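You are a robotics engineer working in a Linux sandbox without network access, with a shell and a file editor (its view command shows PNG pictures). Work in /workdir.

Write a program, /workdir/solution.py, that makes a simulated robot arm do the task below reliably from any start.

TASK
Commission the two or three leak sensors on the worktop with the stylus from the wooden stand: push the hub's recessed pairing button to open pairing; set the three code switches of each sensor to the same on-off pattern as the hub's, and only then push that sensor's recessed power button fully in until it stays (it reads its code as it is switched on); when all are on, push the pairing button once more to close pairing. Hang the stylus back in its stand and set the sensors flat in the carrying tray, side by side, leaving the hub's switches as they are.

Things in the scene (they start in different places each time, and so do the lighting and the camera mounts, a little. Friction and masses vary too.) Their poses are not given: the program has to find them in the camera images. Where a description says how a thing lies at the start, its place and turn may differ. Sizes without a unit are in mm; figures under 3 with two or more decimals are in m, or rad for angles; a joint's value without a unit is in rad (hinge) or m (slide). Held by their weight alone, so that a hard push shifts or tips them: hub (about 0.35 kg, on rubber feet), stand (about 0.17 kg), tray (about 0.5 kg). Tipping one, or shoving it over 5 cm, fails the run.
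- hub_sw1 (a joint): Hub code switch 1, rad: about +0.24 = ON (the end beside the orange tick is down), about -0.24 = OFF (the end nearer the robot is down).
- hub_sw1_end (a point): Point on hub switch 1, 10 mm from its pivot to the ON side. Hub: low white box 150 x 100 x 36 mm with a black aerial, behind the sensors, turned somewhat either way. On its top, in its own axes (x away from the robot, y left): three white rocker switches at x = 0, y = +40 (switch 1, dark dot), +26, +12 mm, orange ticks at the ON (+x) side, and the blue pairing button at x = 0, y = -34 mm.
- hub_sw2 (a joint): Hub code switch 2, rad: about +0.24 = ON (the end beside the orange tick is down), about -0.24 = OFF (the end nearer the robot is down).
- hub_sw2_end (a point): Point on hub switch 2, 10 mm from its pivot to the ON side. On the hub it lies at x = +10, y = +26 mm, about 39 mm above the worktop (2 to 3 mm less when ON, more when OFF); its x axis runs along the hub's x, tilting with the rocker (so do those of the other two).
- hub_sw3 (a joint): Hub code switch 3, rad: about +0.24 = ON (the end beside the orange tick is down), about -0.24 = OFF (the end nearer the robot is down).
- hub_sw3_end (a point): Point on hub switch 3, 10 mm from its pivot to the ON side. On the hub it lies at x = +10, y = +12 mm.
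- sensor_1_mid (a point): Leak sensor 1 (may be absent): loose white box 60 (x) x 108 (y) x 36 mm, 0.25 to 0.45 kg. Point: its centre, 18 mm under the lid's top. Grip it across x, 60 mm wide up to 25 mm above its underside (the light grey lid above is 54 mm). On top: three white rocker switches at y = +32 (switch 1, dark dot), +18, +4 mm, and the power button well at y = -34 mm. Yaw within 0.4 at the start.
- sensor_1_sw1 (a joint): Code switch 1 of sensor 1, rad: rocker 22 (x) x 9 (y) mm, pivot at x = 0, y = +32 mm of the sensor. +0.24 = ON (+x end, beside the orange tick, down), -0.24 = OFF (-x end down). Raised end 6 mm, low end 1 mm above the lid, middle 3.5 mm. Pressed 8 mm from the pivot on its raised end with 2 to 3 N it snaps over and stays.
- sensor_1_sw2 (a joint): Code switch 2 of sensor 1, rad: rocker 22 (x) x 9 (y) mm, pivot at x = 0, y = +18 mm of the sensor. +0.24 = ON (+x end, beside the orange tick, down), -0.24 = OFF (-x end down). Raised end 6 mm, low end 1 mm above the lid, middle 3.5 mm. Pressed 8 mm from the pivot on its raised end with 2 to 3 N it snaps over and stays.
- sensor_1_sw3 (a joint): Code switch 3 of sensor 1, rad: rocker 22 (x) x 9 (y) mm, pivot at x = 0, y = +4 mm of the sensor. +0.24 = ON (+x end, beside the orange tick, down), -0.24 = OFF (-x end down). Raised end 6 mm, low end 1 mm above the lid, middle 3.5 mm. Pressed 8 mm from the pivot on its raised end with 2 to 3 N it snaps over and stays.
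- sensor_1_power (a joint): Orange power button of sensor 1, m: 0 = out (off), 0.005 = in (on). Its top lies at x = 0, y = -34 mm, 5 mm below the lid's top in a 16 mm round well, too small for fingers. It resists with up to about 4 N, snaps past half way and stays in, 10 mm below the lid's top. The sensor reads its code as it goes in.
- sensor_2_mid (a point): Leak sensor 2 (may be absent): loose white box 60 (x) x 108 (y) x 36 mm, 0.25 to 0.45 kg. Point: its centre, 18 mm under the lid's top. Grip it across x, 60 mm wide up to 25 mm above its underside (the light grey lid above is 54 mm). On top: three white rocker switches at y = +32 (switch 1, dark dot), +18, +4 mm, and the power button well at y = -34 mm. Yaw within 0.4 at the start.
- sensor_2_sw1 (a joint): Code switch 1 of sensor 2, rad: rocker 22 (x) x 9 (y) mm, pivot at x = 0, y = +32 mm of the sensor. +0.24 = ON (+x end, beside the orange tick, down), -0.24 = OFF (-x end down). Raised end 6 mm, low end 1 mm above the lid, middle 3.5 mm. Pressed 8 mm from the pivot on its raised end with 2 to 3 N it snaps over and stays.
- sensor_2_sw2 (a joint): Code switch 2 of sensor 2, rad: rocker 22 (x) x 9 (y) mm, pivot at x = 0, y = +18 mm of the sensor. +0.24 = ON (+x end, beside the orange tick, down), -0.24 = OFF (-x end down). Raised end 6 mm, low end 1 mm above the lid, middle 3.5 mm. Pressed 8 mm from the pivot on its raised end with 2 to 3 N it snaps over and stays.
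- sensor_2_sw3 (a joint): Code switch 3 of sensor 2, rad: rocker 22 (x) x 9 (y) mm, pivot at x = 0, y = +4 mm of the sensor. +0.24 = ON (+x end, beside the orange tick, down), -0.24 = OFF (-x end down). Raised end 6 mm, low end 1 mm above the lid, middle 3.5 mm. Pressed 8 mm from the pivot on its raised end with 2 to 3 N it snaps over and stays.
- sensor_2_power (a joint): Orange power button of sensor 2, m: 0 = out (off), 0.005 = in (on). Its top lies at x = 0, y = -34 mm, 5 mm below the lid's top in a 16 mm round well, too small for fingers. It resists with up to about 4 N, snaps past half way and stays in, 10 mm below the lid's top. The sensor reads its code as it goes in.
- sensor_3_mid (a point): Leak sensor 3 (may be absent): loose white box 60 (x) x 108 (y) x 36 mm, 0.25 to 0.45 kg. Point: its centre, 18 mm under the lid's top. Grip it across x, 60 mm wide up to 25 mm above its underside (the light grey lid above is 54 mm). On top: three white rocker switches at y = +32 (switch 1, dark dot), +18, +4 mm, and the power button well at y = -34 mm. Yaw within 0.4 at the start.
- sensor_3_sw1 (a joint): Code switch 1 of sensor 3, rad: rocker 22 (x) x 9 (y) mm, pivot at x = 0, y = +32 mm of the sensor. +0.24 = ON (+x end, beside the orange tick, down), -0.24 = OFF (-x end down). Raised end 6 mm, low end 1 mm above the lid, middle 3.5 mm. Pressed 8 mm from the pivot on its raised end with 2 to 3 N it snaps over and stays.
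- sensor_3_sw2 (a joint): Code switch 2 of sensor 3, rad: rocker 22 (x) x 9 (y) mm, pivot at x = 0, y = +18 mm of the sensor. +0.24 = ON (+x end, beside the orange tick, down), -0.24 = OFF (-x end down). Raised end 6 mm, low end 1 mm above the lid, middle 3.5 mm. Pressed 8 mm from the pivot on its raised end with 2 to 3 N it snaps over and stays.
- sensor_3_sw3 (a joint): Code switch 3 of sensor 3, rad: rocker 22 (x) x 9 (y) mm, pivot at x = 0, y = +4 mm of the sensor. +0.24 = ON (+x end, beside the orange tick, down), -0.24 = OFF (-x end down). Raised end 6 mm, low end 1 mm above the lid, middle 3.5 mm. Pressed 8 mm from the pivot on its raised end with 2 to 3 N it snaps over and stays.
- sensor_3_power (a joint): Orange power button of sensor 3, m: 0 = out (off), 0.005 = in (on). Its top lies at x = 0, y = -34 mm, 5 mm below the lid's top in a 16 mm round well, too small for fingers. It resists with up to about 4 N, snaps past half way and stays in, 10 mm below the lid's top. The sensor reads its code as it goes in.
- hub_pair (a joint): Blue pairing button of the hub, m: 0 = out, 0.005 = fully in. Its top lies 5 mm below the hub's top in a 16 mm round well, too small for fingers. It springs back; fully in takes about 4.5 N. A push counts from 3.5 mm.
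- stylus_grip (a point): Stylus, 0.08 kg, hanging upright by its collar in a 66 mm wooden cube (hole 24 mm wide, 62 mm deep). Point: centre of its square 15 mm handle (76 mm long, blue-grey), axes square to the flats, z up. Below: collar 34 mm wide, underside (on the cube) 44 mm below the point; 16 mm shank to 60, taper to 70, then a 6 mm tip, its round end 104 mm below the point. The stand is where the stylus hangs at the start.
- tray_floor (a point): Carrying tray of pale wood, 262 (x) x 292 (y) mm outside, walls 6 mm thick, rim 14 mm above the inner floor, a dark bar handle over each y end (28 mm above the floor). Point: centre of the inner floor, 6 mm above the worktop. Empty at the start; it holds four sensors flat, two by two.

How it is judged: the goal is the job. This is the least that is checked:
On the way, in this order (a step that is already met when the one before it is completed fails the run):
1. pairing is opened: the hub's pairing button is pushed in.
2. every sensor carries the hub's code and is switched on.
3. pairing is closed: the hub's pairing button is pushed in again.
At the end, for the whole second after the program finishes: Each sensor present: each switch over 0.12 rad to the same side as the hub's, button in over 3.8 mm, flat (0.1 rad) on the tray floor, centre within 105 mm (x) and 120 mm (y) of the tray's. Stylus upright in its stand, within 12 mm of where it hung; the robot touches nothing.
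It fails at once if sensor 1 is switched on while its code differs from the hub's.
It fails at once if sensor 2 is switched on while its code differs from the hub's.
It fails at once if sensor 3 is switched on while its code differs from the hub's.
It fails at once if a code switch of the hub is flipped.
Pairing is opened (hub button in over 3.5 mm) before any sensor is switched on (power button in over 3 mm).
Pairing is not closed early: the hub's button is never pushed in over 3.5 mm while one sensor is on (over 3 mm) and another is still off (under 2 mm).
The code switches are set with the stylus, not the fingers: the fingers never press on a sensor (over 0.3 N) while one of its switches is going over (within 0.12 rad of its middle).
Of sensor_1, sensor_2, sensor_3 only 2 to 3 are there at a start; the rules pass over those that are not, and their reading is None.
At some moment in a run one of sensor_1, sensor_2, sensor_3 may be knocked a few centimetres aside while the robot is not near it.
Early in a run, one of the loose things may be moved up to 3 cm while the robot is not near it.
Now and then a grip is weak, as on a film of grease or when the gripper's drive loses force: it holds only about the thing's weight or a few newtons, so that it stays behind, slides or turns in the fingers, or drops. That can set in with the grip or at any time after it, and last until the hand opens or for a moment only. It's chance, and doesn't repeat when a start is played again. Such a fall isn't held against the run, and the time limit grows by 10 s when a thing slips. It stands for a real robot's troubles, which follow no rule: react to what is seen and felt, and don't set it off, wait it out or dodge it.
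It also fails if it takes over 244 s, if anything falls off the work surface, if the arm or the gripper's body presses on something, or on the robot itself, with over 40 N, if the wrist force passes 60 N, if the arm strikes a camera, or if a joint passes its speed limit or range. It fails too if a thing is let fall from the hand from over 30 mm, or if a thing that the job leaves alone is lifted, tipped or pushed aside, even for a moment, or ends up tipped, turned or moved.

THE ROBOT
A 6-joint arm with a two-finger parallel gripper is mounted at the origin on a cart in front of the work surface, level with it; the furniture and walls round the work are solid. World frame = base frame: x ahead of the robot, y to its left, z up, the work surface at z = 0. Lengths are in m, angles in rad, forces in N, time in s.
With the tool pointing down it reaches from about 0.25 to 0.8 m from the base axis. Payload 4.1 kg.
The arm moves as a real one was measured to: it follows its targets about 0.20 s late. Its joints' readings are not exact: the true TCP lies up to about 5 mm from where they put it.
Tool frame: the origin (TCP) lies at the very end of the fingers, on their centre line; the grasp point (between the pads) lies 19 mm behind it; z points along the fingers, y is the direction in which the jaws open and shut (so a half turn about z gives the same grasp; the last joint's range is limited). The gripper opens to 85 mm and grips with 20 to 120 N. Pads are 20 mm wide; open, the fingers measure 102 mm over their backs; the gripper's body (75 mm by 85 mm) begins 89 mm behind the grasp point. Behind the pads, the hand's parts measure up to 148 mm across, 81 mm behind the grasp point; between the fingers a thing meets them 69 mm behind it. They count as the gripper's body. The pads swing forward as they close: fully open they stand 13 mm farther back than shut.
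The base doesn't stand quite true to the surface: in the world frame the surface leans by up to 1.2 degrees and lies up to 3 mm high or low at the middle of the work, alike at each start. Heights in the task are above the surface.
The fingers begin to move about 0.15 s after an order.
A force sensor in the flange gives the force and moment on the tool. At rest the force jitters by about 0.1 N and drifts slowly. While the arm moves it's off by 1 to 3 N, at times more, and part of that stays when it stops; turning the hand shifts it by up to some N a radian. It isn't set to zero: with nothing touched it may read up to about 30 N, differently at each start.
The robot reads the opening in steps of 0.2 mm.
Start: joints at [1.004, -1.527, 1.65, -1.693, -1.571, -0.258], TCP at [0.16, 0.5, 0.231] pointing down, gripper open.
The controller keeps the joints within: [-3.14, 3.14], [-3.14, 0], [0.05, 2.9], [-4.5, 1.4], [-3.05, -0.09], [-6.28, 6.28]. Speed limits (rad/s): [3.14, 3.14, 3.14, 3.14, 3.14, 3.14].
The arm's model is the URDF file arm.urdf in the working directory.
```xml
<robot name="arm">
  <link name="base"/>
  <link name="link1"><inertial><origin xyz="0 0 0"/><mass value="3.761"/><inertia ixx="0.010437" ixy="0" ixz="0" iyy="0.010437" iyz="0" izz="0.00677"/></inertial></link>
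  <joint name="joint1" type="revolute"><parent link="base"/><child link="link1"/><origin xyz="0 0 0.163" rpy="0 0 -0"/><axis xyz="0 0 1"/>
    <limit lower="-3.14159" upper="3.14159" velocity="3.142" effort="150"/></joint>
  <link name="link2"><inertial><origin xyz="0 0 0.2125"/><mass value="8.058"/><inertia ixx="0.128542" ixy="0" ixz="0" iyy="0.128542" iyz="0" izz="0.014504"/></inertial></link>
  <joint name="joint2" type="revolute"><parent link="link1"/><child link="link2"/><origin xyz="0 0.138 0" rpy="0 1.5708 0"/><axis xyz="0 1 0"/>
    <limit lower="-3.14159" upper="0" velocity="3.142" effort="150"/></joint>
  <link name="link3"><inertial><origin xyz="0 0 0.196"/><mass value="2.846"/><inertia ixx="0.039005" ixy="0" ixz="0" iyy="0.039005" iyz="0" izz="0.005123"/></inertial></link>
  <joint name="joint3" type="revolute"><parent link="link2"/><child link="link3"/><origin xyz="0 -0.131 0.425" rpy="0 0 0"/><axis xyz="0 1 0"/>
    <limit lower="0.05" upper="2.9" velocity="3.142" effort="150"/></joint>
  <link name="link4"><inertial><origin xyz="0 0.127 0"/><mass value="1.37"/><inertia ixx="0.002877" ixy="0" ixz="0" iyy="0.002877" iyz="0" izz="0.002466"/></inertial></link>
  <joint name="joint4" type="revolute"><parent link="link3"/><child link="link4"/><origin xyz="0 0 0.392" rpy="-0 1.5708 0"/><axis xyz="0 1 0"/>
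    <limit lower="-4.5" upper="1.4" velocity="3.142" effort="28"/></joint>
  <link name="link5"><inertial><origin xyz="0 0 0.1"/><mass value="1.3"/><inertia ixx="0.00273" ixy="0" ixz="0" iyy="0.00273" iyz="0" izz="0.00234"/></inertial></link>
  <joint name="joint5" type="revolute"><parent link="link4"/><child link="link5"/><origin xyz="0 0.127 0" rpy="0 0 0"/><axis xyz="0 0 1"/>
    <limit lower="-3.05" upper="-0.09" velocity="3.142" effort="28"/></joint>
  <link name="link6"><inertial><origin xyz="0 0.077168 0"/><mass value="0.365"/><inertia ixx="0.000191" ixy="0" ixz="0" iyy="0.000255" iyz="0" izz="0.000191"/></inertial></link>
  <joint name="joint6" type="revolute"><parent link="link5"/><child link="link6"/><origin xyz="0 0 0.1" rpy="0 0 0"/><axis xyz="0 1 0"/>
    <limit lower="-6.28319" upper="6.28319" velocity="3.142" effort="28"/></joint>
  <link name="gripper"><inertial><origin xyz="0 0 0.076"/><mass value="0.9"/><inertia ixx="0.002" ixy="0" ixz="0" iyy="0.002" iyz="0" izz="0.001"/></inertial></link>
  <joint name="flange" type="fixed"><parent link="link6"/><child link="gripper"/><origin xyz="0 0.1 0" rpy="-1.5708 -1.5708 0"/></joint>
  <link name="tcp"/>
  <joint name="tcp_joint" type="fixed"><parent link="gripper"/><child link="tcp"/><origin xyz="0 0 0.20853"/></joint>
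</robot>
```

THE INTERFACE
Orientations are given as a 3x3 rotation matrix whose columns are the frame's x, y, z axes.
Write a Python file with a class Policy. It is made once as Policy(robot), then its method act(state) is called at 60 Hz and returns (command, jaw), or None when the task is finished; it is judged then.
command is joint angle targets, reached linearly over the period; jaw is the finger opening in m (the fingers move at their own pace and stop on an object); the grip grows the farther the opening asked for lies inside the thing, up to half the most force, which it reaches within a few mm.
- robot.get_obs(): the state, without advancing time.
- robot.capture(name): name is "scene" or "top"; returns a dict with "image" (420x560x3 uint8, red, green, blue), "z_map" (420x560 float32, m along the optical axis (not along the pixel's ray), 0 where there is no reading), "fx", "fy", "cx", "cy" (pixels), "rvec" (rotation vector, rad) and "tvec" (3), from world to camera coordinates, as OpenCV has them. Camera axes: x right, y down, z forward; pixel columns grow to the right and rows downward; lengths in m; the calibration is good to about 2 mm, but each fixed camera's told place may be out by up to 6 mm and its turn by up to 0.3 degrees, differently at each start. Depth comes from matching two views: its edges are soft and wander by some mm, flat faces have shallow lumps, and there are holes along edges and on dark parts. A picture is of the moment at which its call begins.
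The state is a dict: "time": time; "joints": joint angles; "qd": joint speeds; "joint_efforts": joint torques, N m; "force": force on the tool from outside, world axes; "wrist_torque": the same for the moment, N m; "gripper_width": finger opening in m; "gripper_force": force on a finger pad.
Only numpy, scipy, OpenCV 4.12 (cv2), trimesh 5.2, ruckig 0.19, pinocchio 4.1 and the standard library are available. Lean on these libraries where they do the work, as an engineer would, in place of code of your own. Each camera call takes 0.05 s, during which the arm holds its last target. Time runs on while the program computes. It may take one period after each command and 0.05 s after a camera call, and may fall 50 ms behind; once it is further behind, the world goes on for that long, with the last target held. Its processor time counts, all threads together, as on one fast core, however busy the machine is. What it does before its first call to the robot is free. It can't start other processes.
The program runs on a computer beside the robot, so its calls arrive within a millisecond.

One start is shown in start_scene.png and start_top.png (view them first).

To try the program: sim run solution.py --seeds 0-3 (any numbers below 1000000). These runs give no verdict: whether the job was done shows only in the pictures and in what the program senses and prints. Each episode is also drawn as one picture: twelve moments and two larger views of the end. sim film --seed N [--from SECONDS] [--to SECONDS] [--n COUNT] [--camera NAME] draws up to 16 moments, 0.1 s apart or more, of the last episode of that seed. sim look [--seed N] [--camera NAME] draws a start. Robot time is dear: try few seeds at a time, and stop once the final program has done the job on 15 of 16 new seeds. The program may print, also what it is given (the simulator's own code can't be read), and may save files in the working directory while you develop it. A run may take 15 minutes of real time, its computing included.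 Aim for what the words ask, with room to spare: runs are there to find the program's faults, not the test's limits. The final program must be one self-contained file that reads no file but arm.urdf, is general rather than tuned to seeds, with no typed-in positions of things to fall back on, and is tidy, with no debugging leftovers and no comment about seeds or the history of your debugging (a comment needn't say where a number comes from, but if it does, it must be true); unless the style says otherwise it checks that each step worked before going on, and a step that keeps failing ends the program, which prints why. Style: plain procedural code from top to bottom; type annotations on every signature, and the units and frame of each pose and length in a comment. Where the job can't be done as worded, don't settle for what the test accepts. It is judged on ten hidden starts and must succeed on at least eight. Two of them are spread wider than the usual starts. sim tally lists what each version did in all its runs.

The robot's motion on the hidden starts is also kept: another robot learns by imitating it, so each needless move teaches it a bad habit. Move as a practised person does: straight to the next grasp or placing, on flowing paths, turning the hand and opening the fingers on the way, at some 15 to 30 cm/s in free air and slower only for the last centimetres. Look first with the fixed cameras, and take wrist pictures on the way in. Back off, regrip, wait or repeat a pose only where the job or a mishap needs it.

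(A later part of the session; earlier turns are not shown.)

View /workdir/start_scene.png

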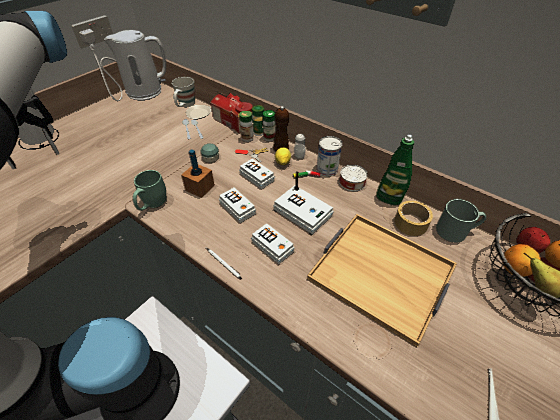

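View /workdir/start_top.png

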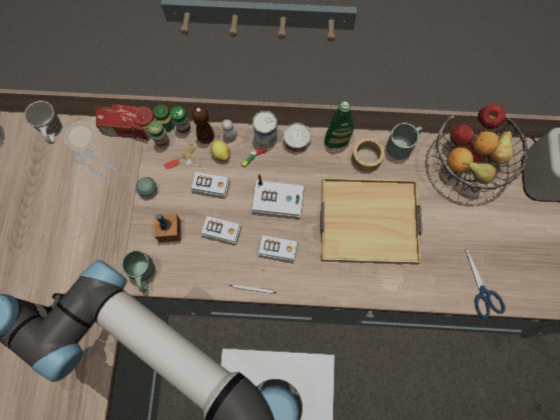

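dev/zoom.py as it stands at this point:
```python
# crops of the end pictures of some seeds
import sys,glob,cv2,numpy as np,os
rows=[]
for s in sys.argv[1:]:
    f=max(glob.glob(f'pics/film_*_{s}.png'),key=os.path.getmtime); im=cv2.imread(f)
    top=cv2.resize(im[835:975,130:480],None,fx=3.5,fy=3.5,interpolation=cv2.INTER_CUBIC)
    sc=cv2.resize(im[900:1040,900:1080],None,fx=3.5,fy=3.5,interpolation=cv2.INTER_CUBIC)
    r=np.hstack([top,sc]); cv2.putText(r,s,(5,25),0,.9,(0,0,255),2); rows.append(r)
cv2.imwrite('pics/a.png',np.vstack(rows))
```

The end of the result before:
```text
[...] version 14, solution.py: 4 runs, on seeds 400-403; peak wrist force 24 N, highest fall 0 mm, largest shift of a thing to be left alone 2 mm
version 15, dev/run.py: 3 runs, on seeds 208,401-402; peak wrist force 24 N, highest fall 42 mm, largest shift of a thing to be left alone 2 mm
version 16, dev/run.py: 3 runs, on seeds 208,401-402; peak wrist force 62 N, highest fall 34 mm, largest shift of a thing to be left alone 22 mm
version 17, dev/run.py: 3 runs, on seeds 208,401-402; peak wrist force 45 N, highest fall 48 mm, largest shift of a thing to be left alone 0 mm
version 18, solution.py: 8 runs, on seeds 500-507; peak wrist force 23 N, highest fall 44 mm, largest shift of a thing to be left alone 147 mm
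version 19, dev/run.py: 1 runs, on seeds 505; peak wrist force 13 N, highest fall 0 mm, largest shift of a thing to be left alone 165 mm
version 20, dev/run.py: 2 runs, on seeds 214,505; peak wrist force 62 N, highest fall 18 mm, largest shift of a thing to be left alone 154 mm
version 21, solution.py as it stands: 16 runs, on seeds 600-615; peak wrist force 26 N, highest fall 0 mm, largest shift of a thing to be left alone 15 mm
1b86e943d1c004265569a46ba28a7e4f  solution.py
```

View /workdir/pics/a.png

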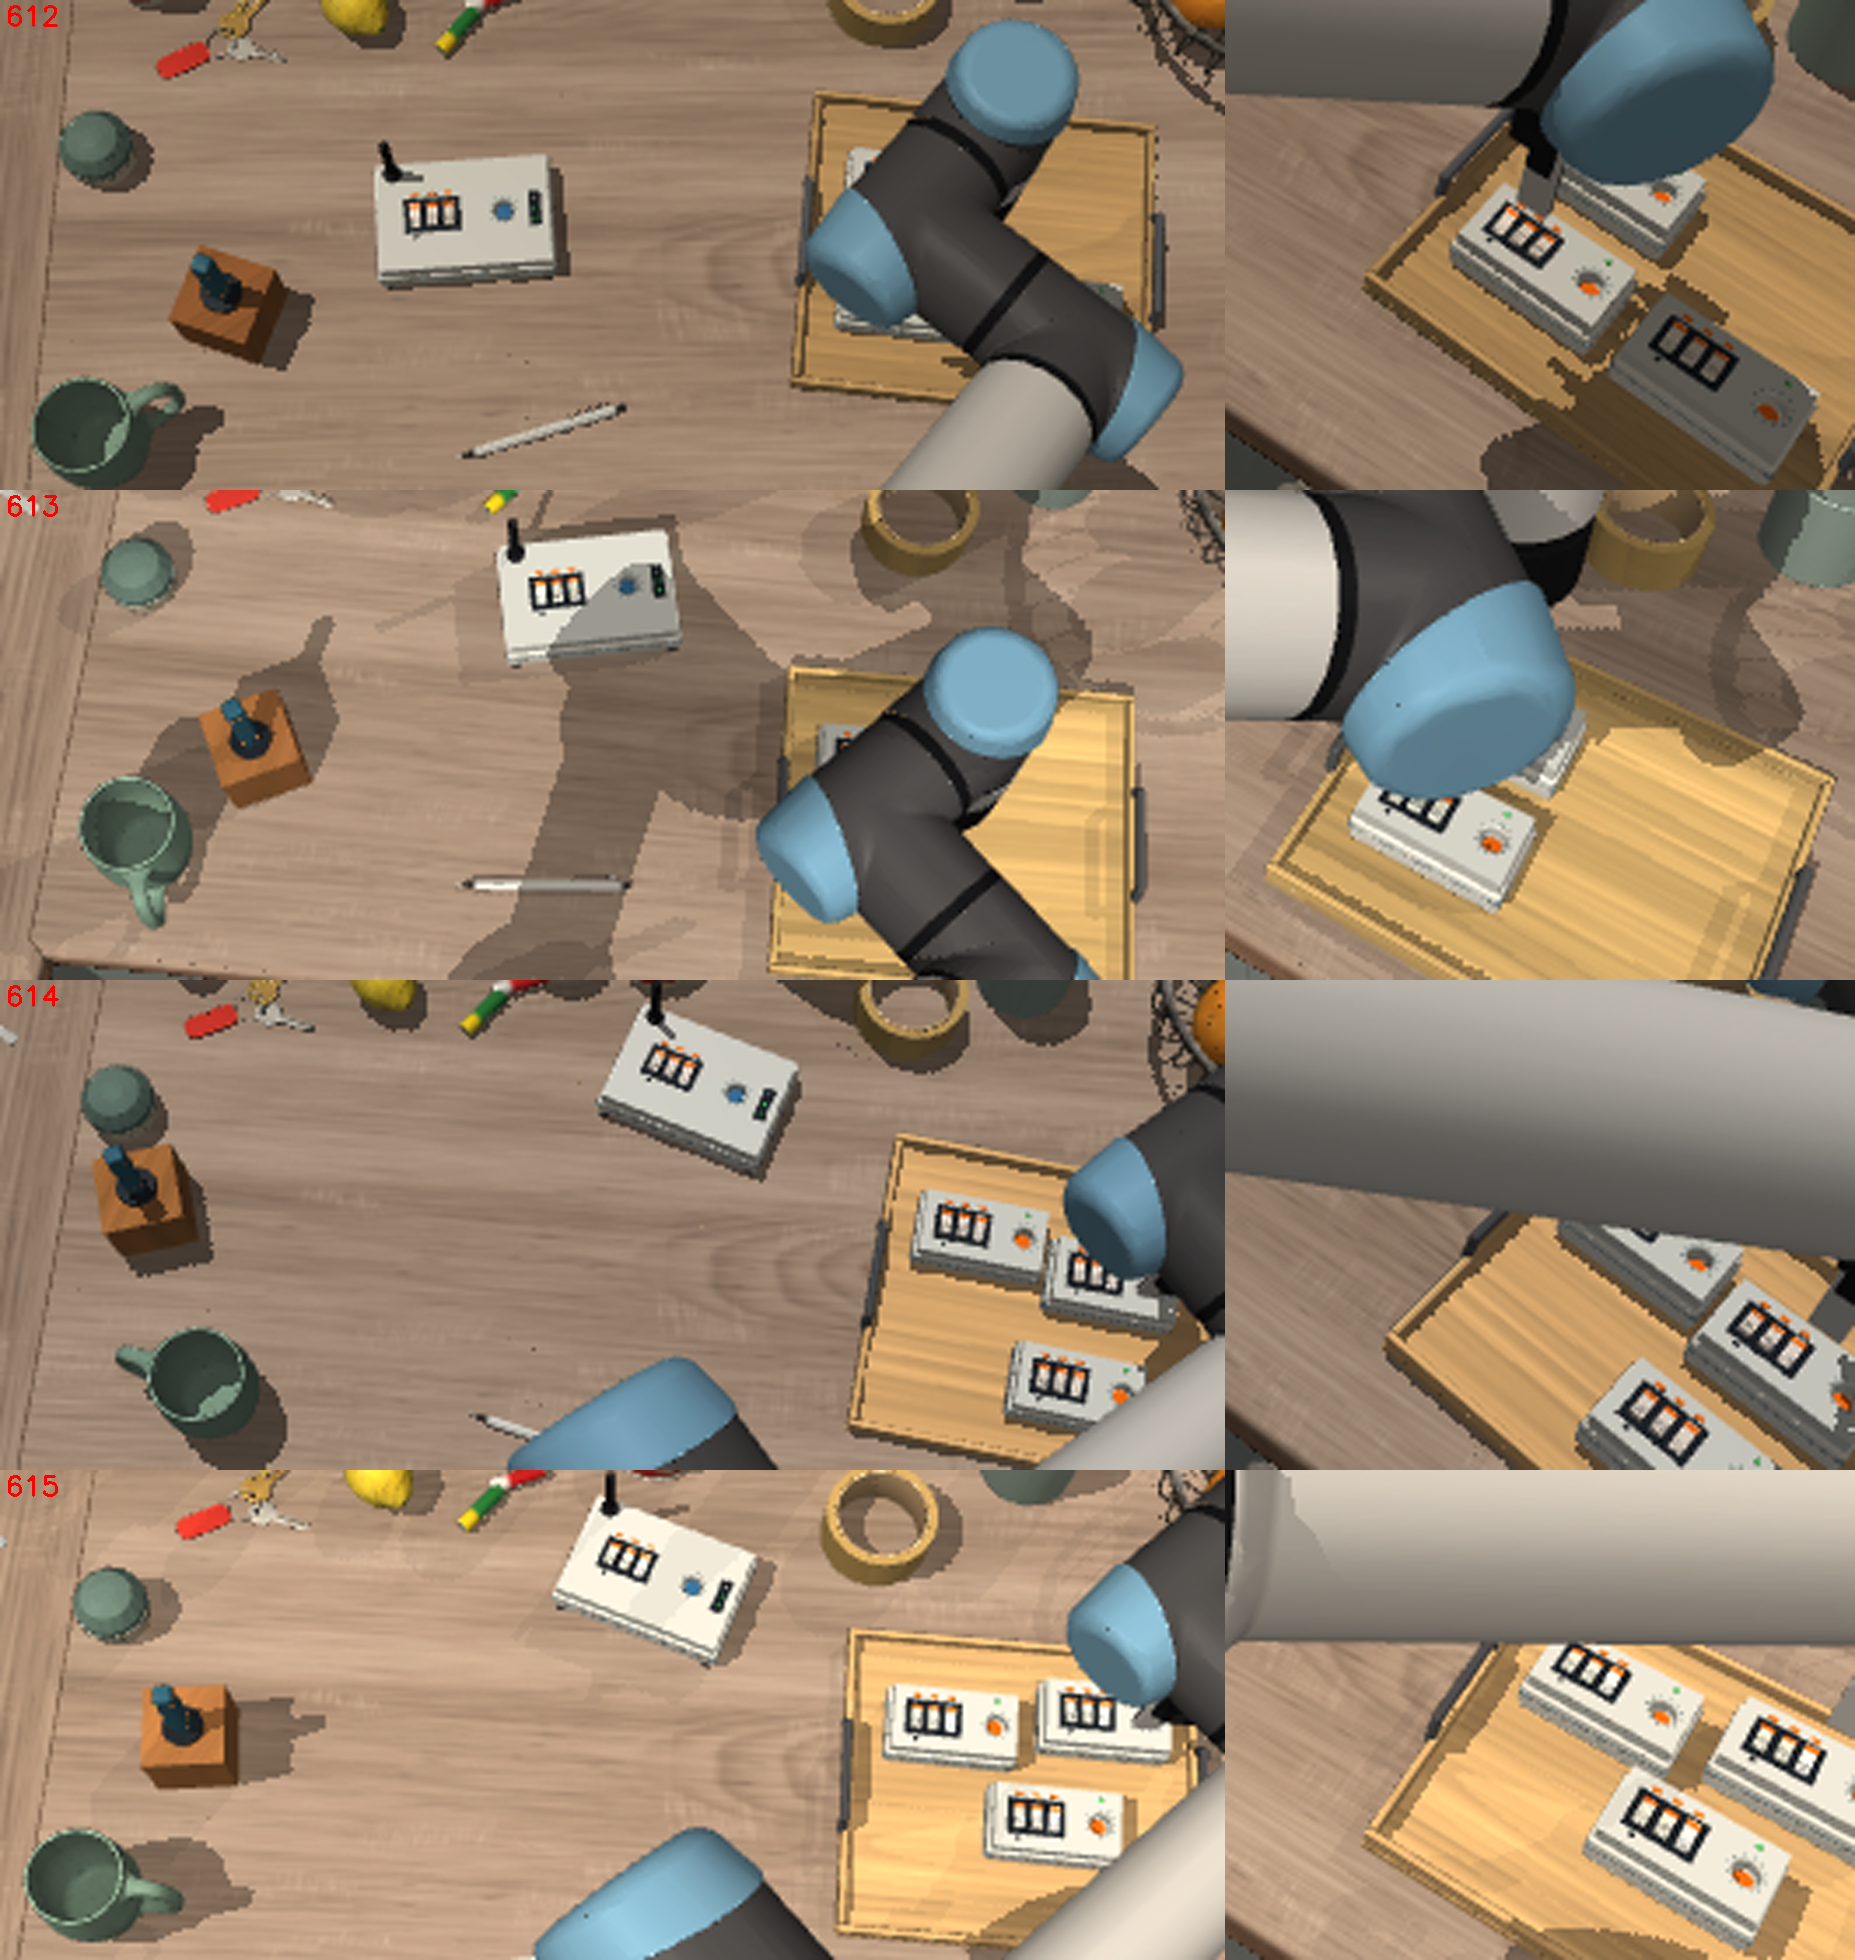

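```bash
cd /workdir && cat > dev/shift.py <<'E'
import subprocess,cv2,numpy as np
L=[]
for s in range(600,616):
    out=subprocess.run(f'sim film --seed {s} --from 0 --to 200 --n 4 --camera top',shell=True,capture_output=True,text=True).stdout
    f=out.split('picture:')[1].strip(); im=cv2.imread(f); cv2.imwrite(f'pics/four_{s}.png',im)
    a,b=im[:450,:600],im[450:,600:]
    g=lambda x:cv2.cvtColor(x,cv2.COLOR_BGR2GRAY)
    o=np.dstack([g(b),g(b),g(a)])[110:330,110:530]; o=cv2.resize(o,(630,330),interpolation=cv2.INTER_CUBIC); cv2.putText(o,str(s),(5,22),0,.8,(0,255,0),2); L.append(o)
L+=[L[0]*0]*2
cv2.imwrite('pics/a.png',np.vstack([np.hstack(L[i:i+3]) for i in range(0,18,3)]))
E
python dev/shift.py
```

View /workdir/pics/a.png

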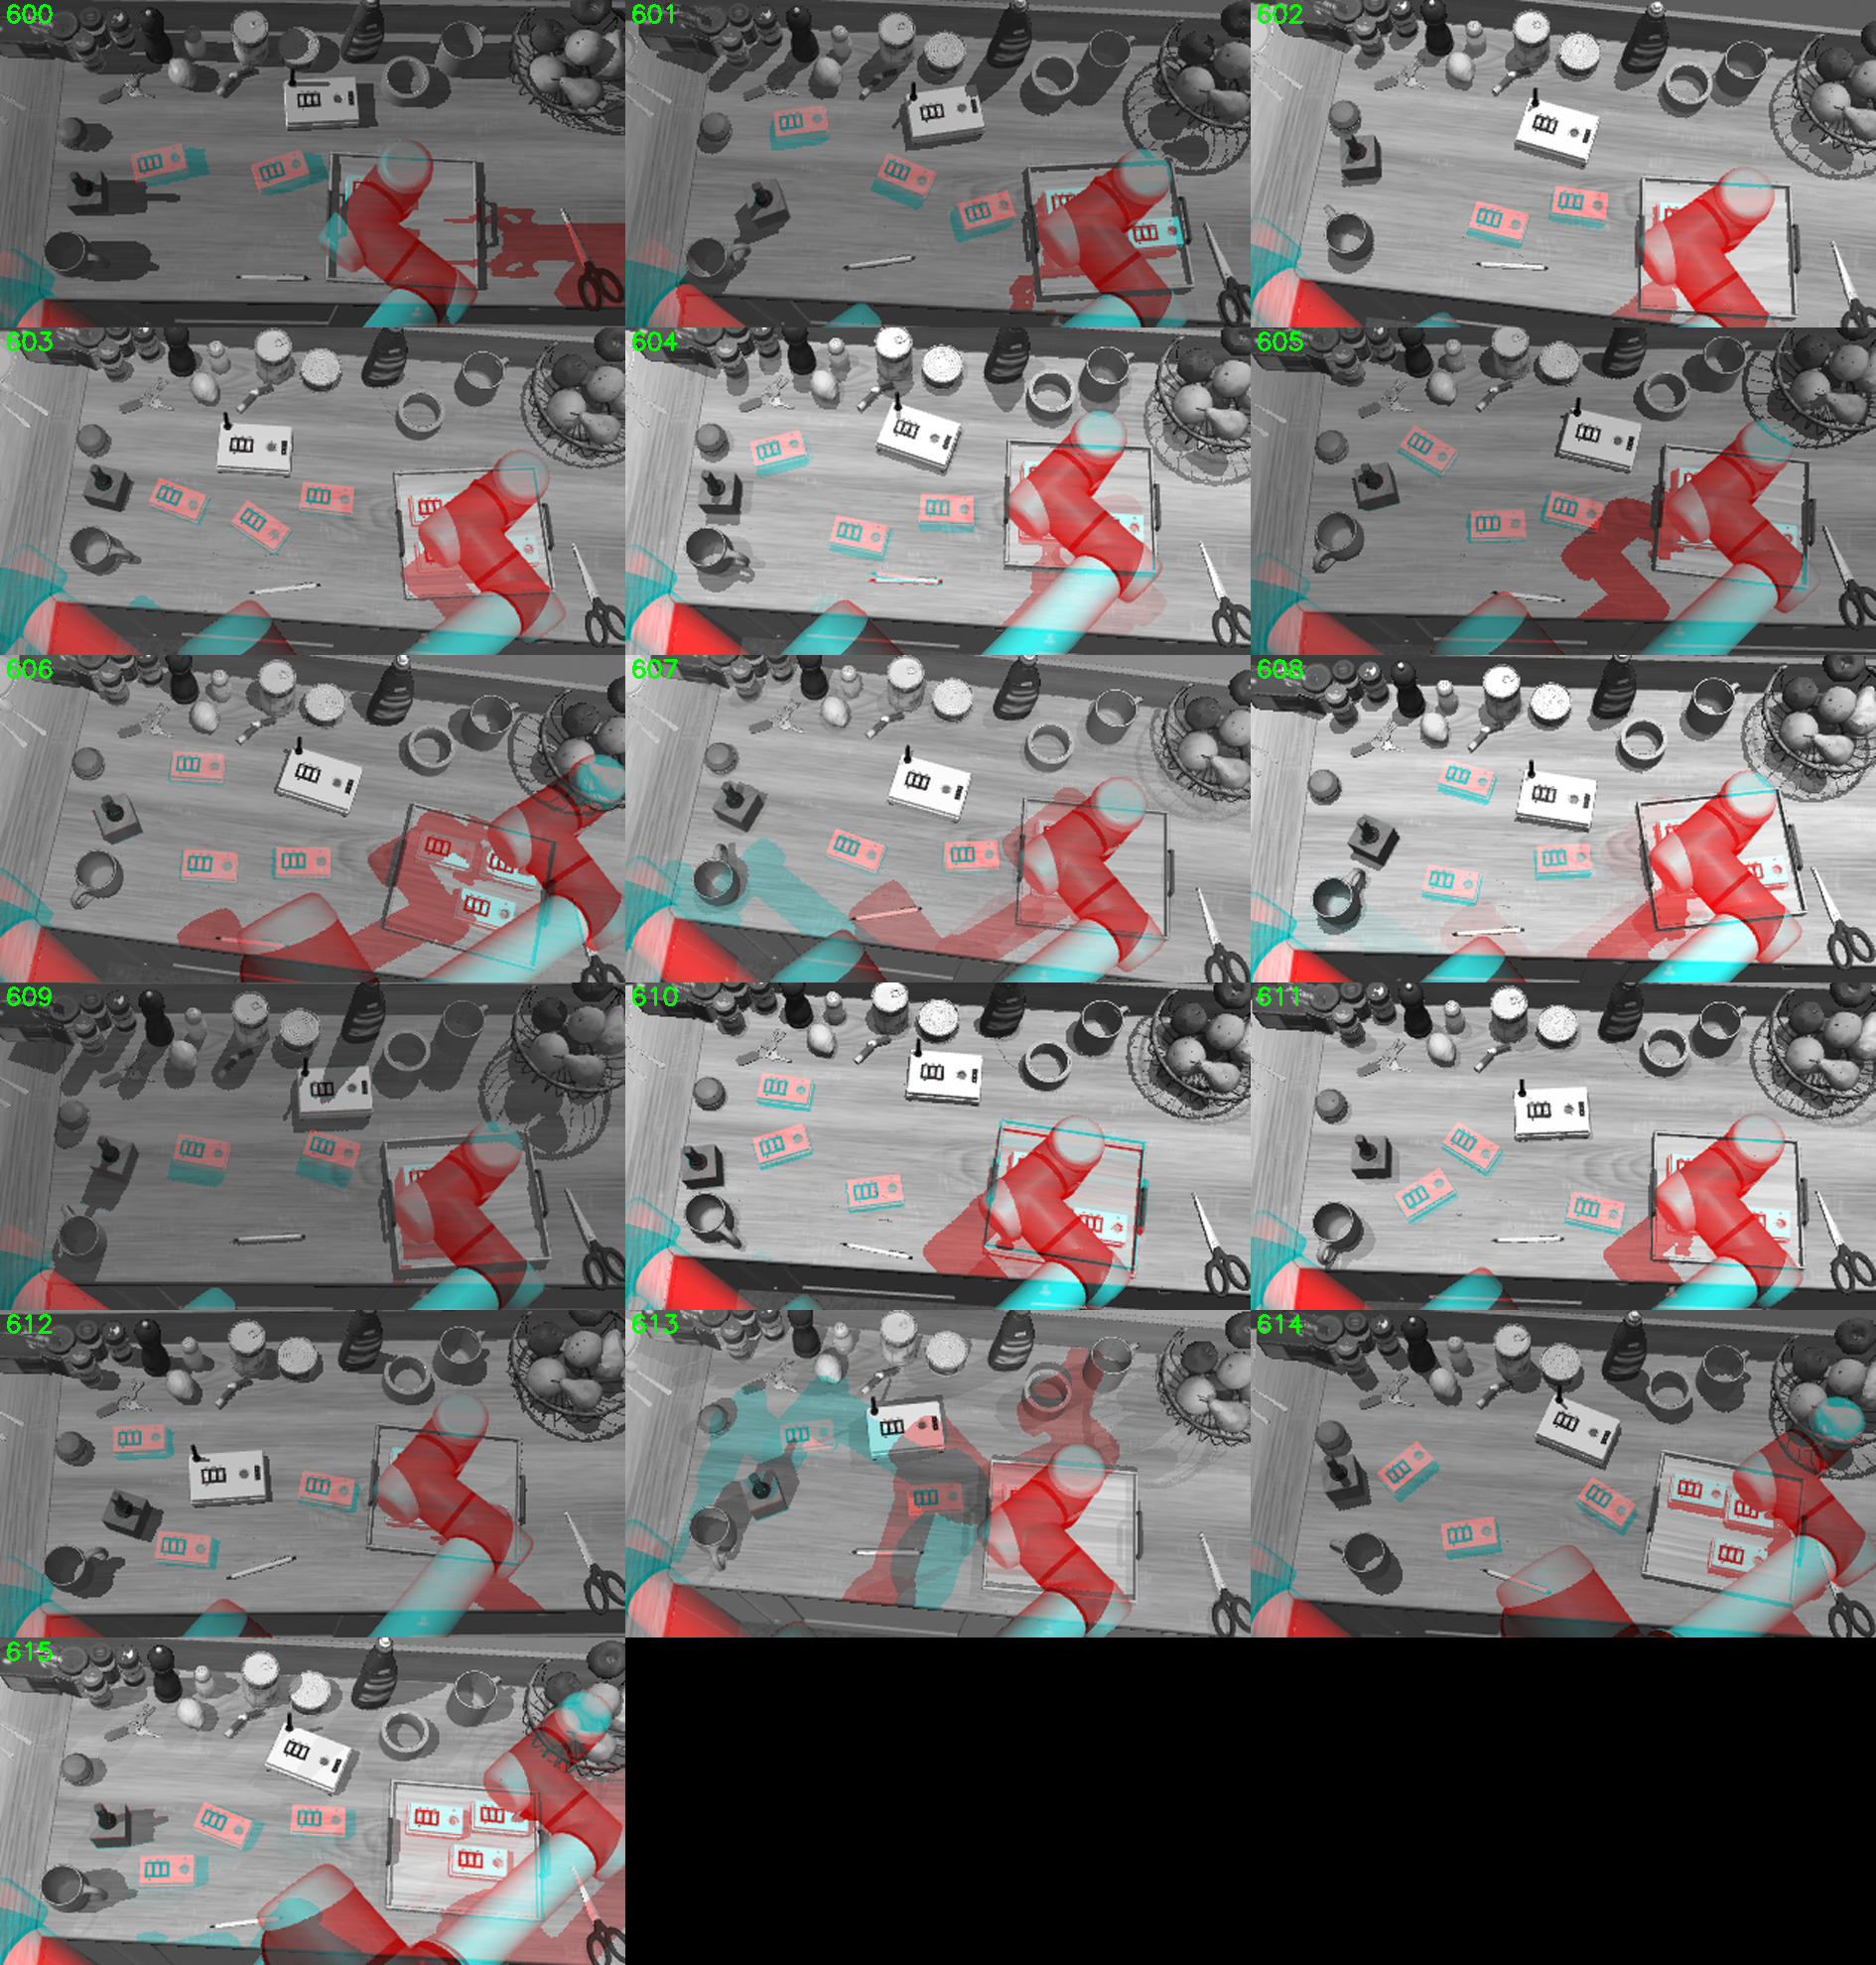

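```bash
cd /workdir && cat > dev/when.py <<'E'
import subprocess,cv2,numpy as np
def frames(s,a,b):
    out=subprocess.run(f'sim film --seed {s} --from {a} --to {b} --n 4 --camera top',shell=True,capture_output=True,text=True).stdout
    im=cv2.imread(out.split('picture:')[1].strip()); return [im[:450,:600],im[:450,600:],im[450:,:600],im[450:,600:]]
R=[]
for s in (604,610):
    fs=frames(s,0,4.5)+frames(s,6,60); g=lambda x:cv2.cvtColor(x,cv2.COLOR_BGR2GRAY); T=[]
    for f in fs:
        o=np.dstack([g(f),g(f),g(fs[0])])[110:350,60:530].copy(); o[:16,:90]=f[:16,:90]; cv2.putText(o,str(s),(400,20),0,.7,(0,255,0),2); T.append(o)
    R+=[np.hstack(T[:4]),np.hstack(T[4:])]
cv2.imwrite('pics/a.png',np.vstack(R))
E
python dev/when.py
```

View /workdir/pics/a.png

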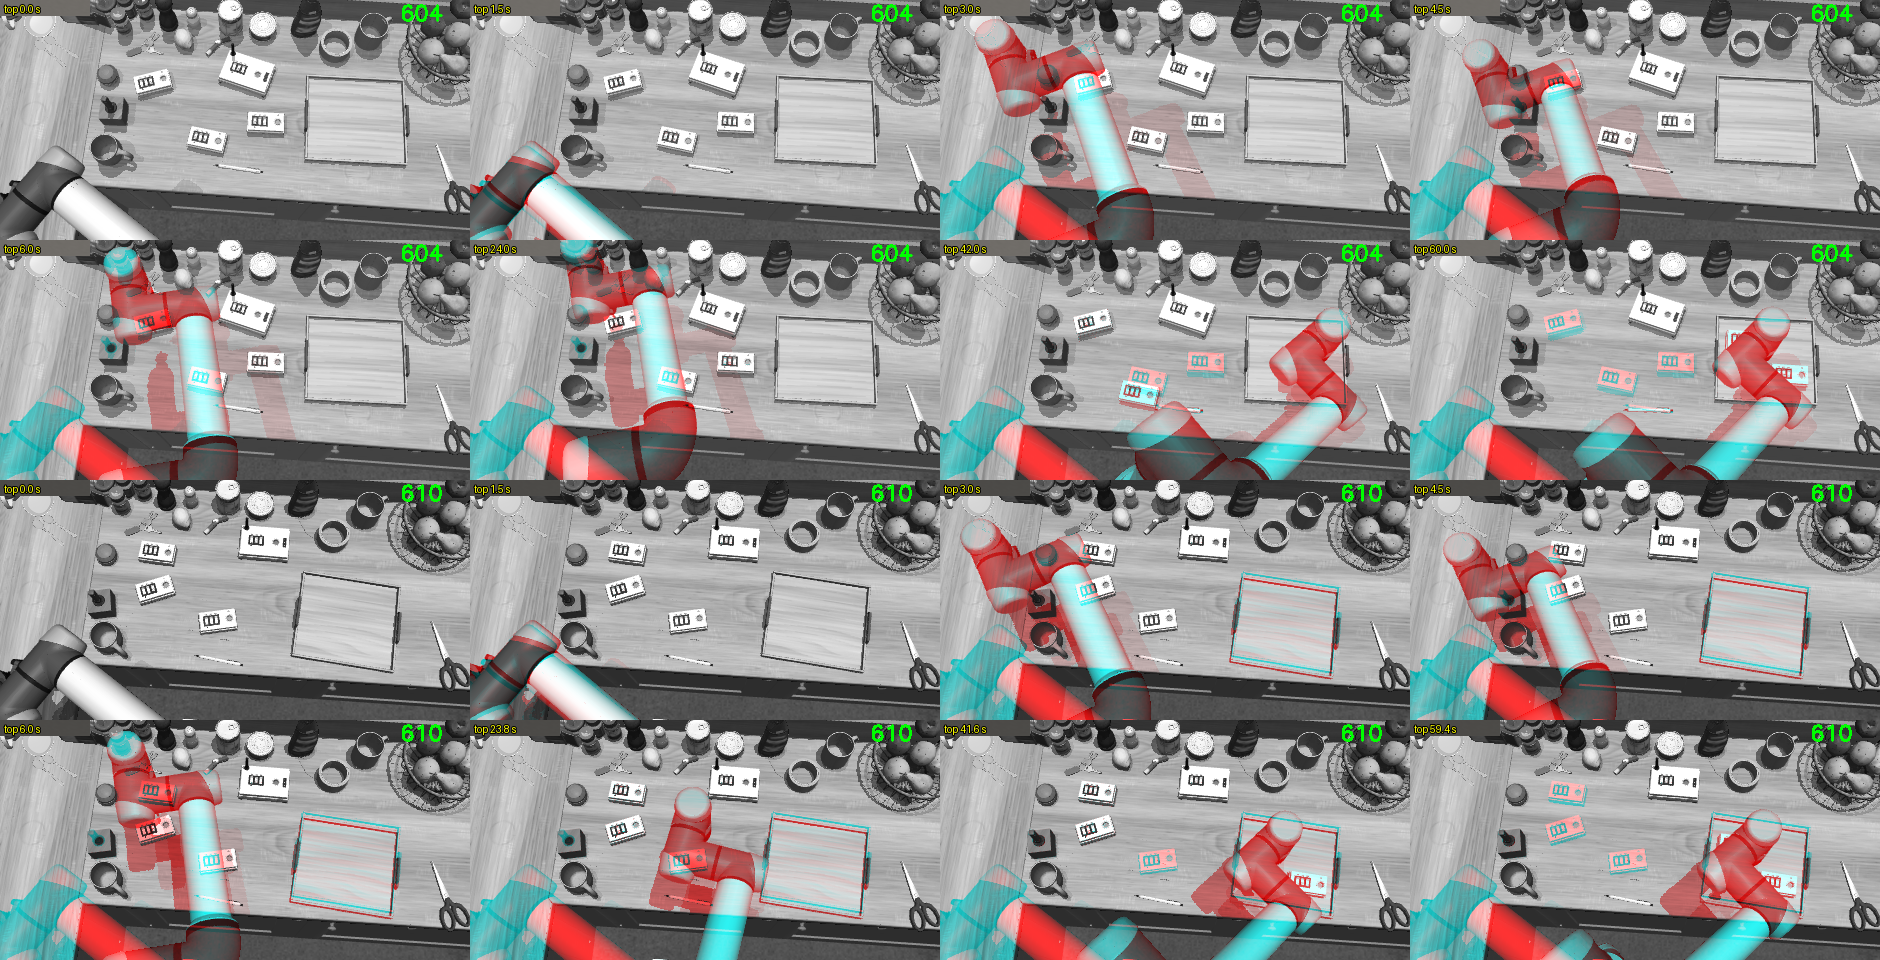

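```bash
cd /workdir && cat > dev/when2.py <<'E'
import subprocess,cv2,numpy as np
def frames(s,a,b):
    out=subprocess.run(f'sim film --seed {s} --from {a} --to {b} --n 4 --camera scene',shell=True,capture_output=True,text=True).stdout
    im=cv2.imread(out.split('picture:')[1].strip()); return [im[:450,:600],im[:450,600:],im[450:,:600],im[450:,600:]]
fs=frames(604,0,39)+frames(604,40,44.5)+frames(604,45,46.5)+frames(604,47,50); g=lambda x:cv2.cvtColor(x,cv2.COLOR_BGR2GRAY); T=[]
for f in fs:
    o=cv2.resize(np.dstack([g(f),g(f),g(fs[0])])[200:320,180:300],None,fx=3.8,fy=3.8,interpolation=cv2.INTER_CUBIC); o[:16,:90]=f[:16,:90]; T.append(o)
cv2.imwrite('pics/a.png',np.vstack([np.hstack(T[i:i+4]) for i in range(0,16,4)]))
E
python dev/when2.py
```

View /workdir/pics/a.png

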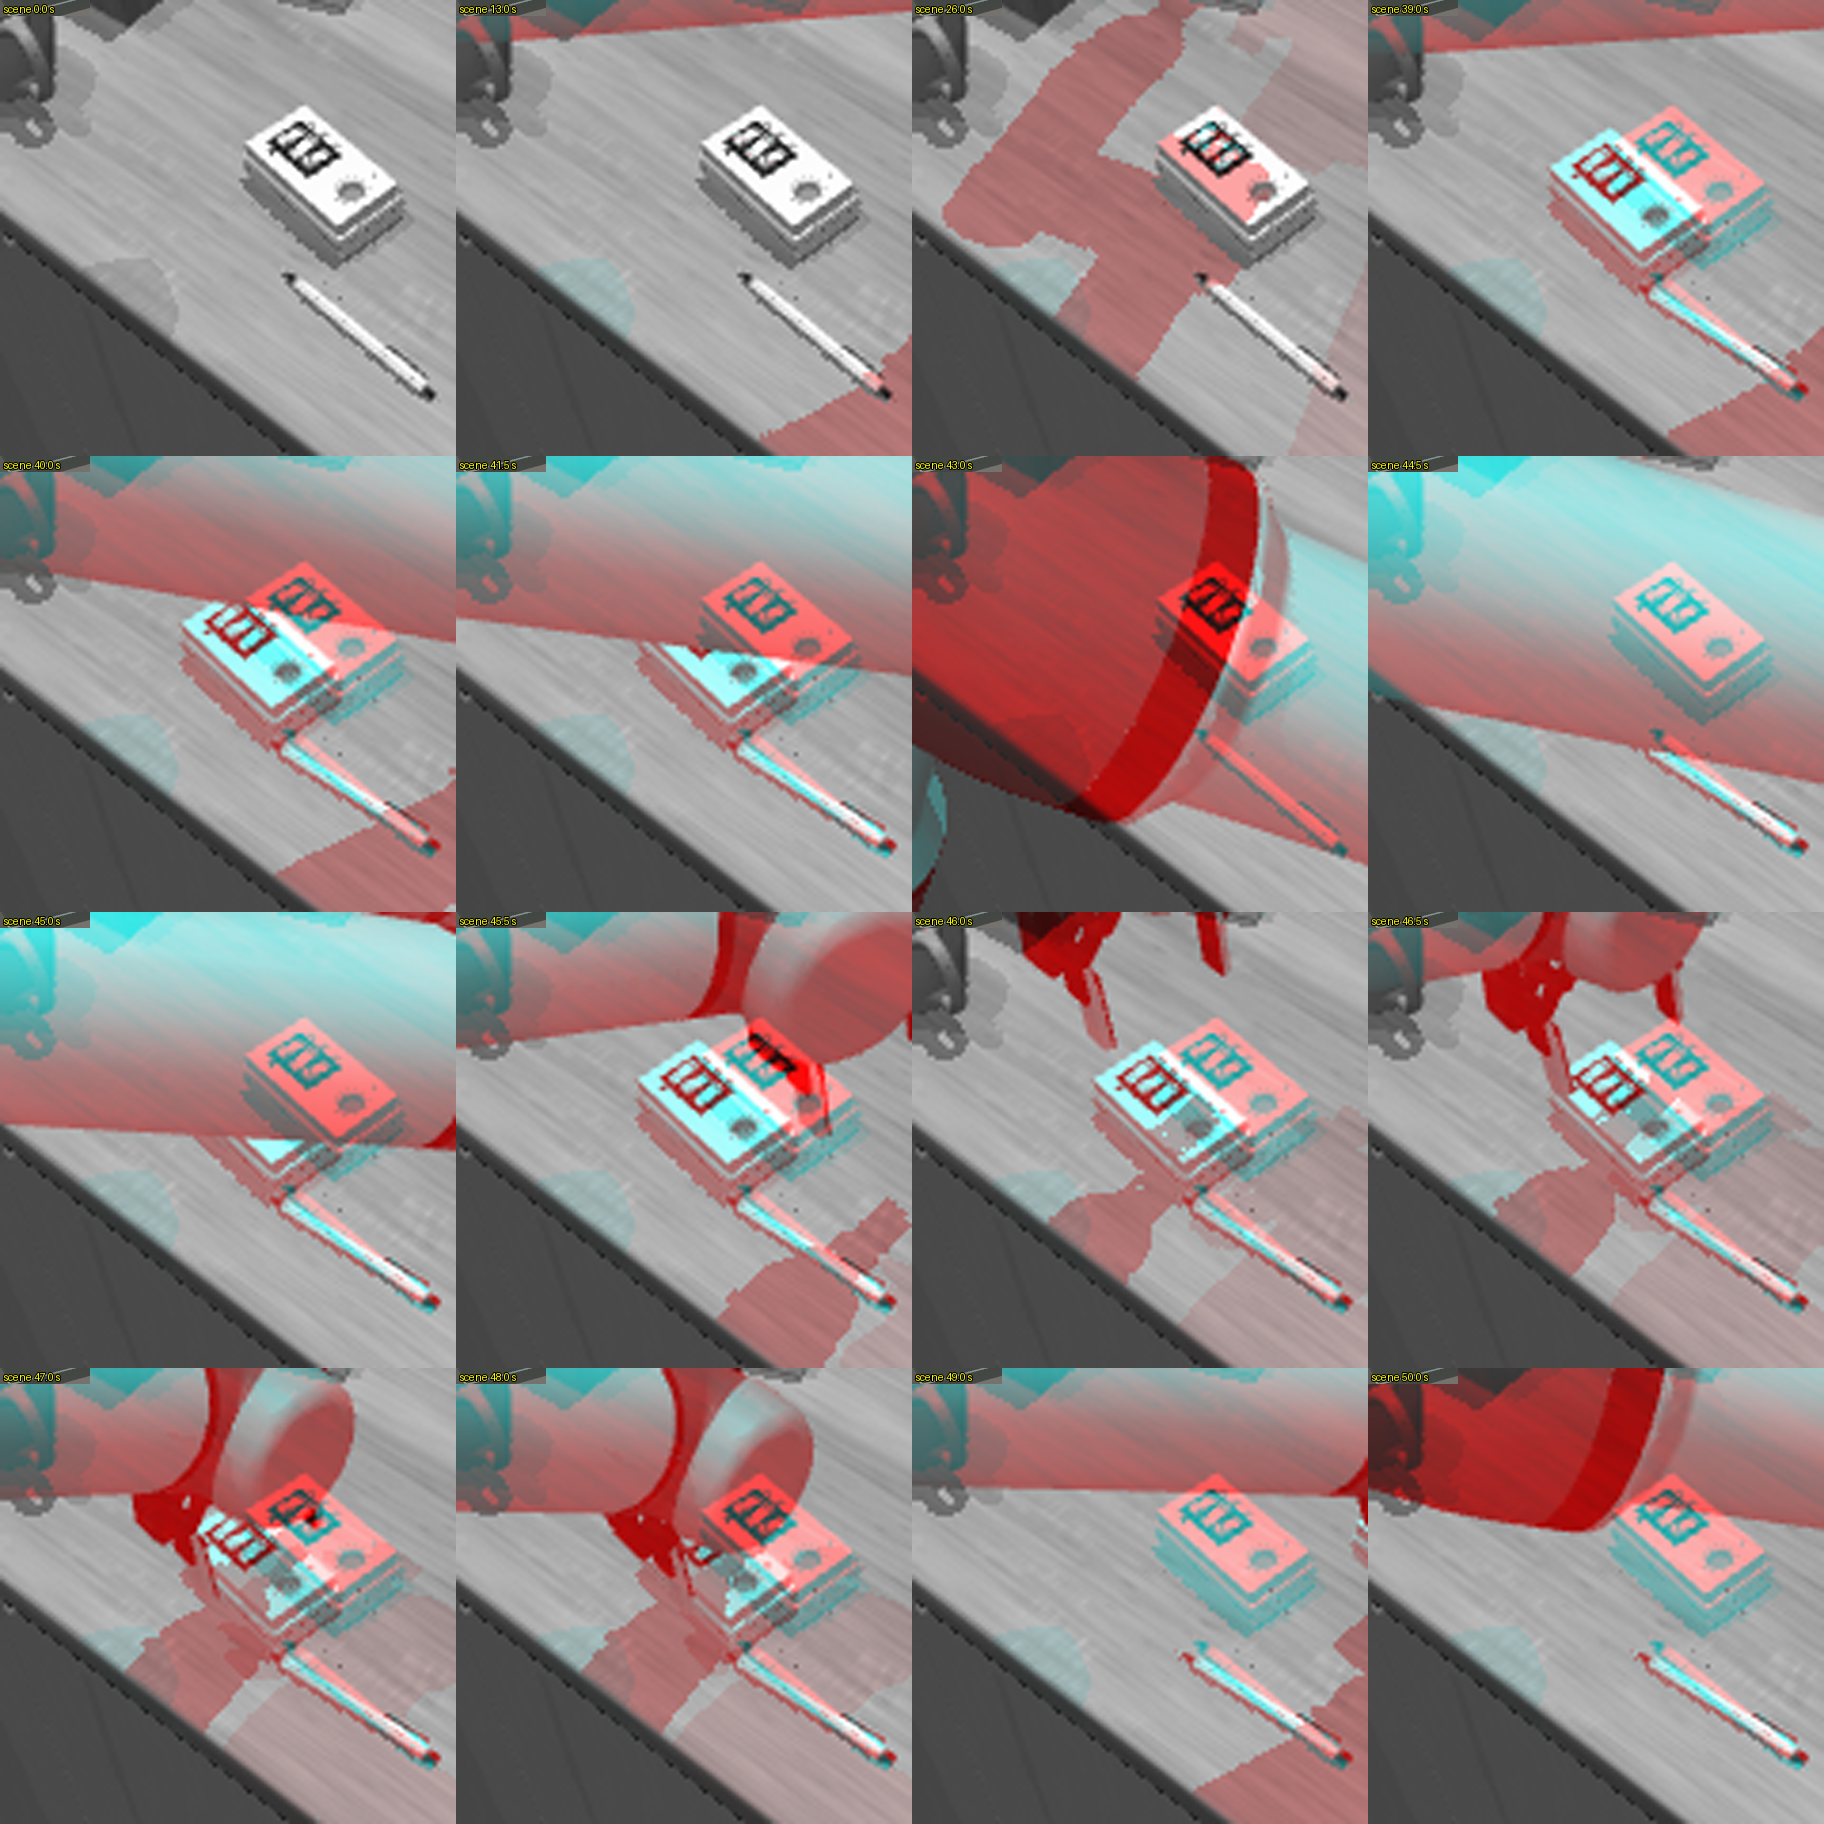

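```bash
cd /workdir && python - <<'E'
import subprocess,cv2,numpy as np
out=subprocess.run('sim film --seed 609 --from 0 --to 31.5 --n 2 --camera scene',shell=True,capture_output=True,text=True).stdout
im=cv2.imread(out.split('picture:')[1].strip()); print(im.shape)
h,w=im.shape[0],im.shape[1]//2
R=[]
for f in (im[:,:w],im[:,w:]):
    c=f[int(.36*h):int(.64*h),int(.37*w):int(.66*w)]; c=np.uint8(255*(c/c.max())**.8); R.append(cv2.resize(c,None,fx=1100/c.shape[1],fy=1100/c.shape[1],interpolation=cv2.INTER_CUBIC))
cv2.imwrite('pics/a.png',np.vstack(R))
E
```

View /workdir/pics/a.png

```text
(450, 1200, 3)
```

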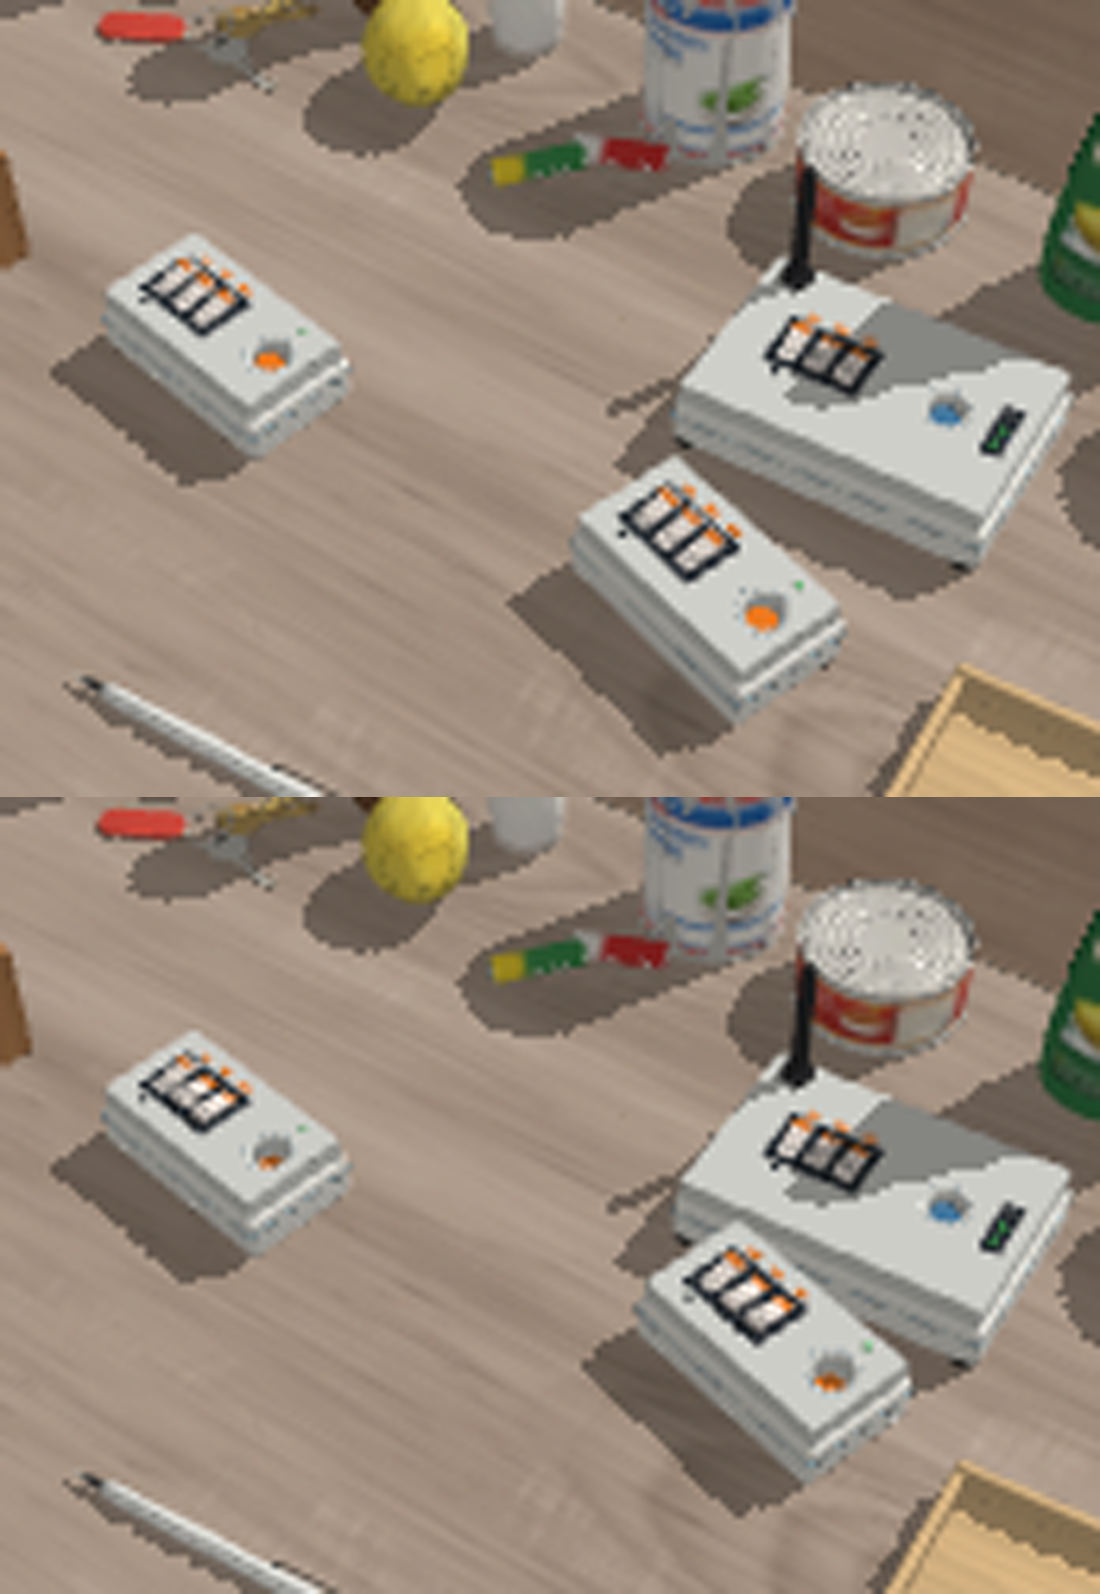

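```bash
cd /workdir && md5sum solution.py && python - <<'E'
import ast
src=open('solution.py').read(); t=ast.parse(src)
names={n.id for n in ast.walk(t) if isinstance(n,ast.Name) and isinstance(n.ctx,ast.Load)}
for n in t.body:
    ids=[n.name] if isinstance(n,(ast.FunctionDef,ast.ClassDef)) else [x.id for tg in getattr(n,'targets',[]) for x in ast.walk(tg) if isinstance(x,ast.Name)]
    print(*[f'unused {i}\n' for i in ids if i not in names and i!='Policy'],end='')
for f in ast.walk(t):
    if isinstance(f,ast.FunctionDef) and (f.returns is None or not ast.get_docstring(f) or any(a.annotation is None and a.arg!='self' for a in f.args.args)): print('incomplete',f.name)
print(len(src.splitlines()),'lines')
E
grep -n -i -E "seed|debug|todo|pickle|open\(|imwrite" solution.py; grep -n -E "^(import|from)" solution.py
```

```text
1b86e943d1c004265569a46ba28a7e4f  solution.py
1386 lines
13:from __future__ import annotations
15:import itertools
16:from contextlib import suppress
17:from dataclasses import dataclass, field, replace
18:from typing import Any, Generator, Sequence
20:import cv2
21:import numpy as np
22:import pinocchio as pin
```

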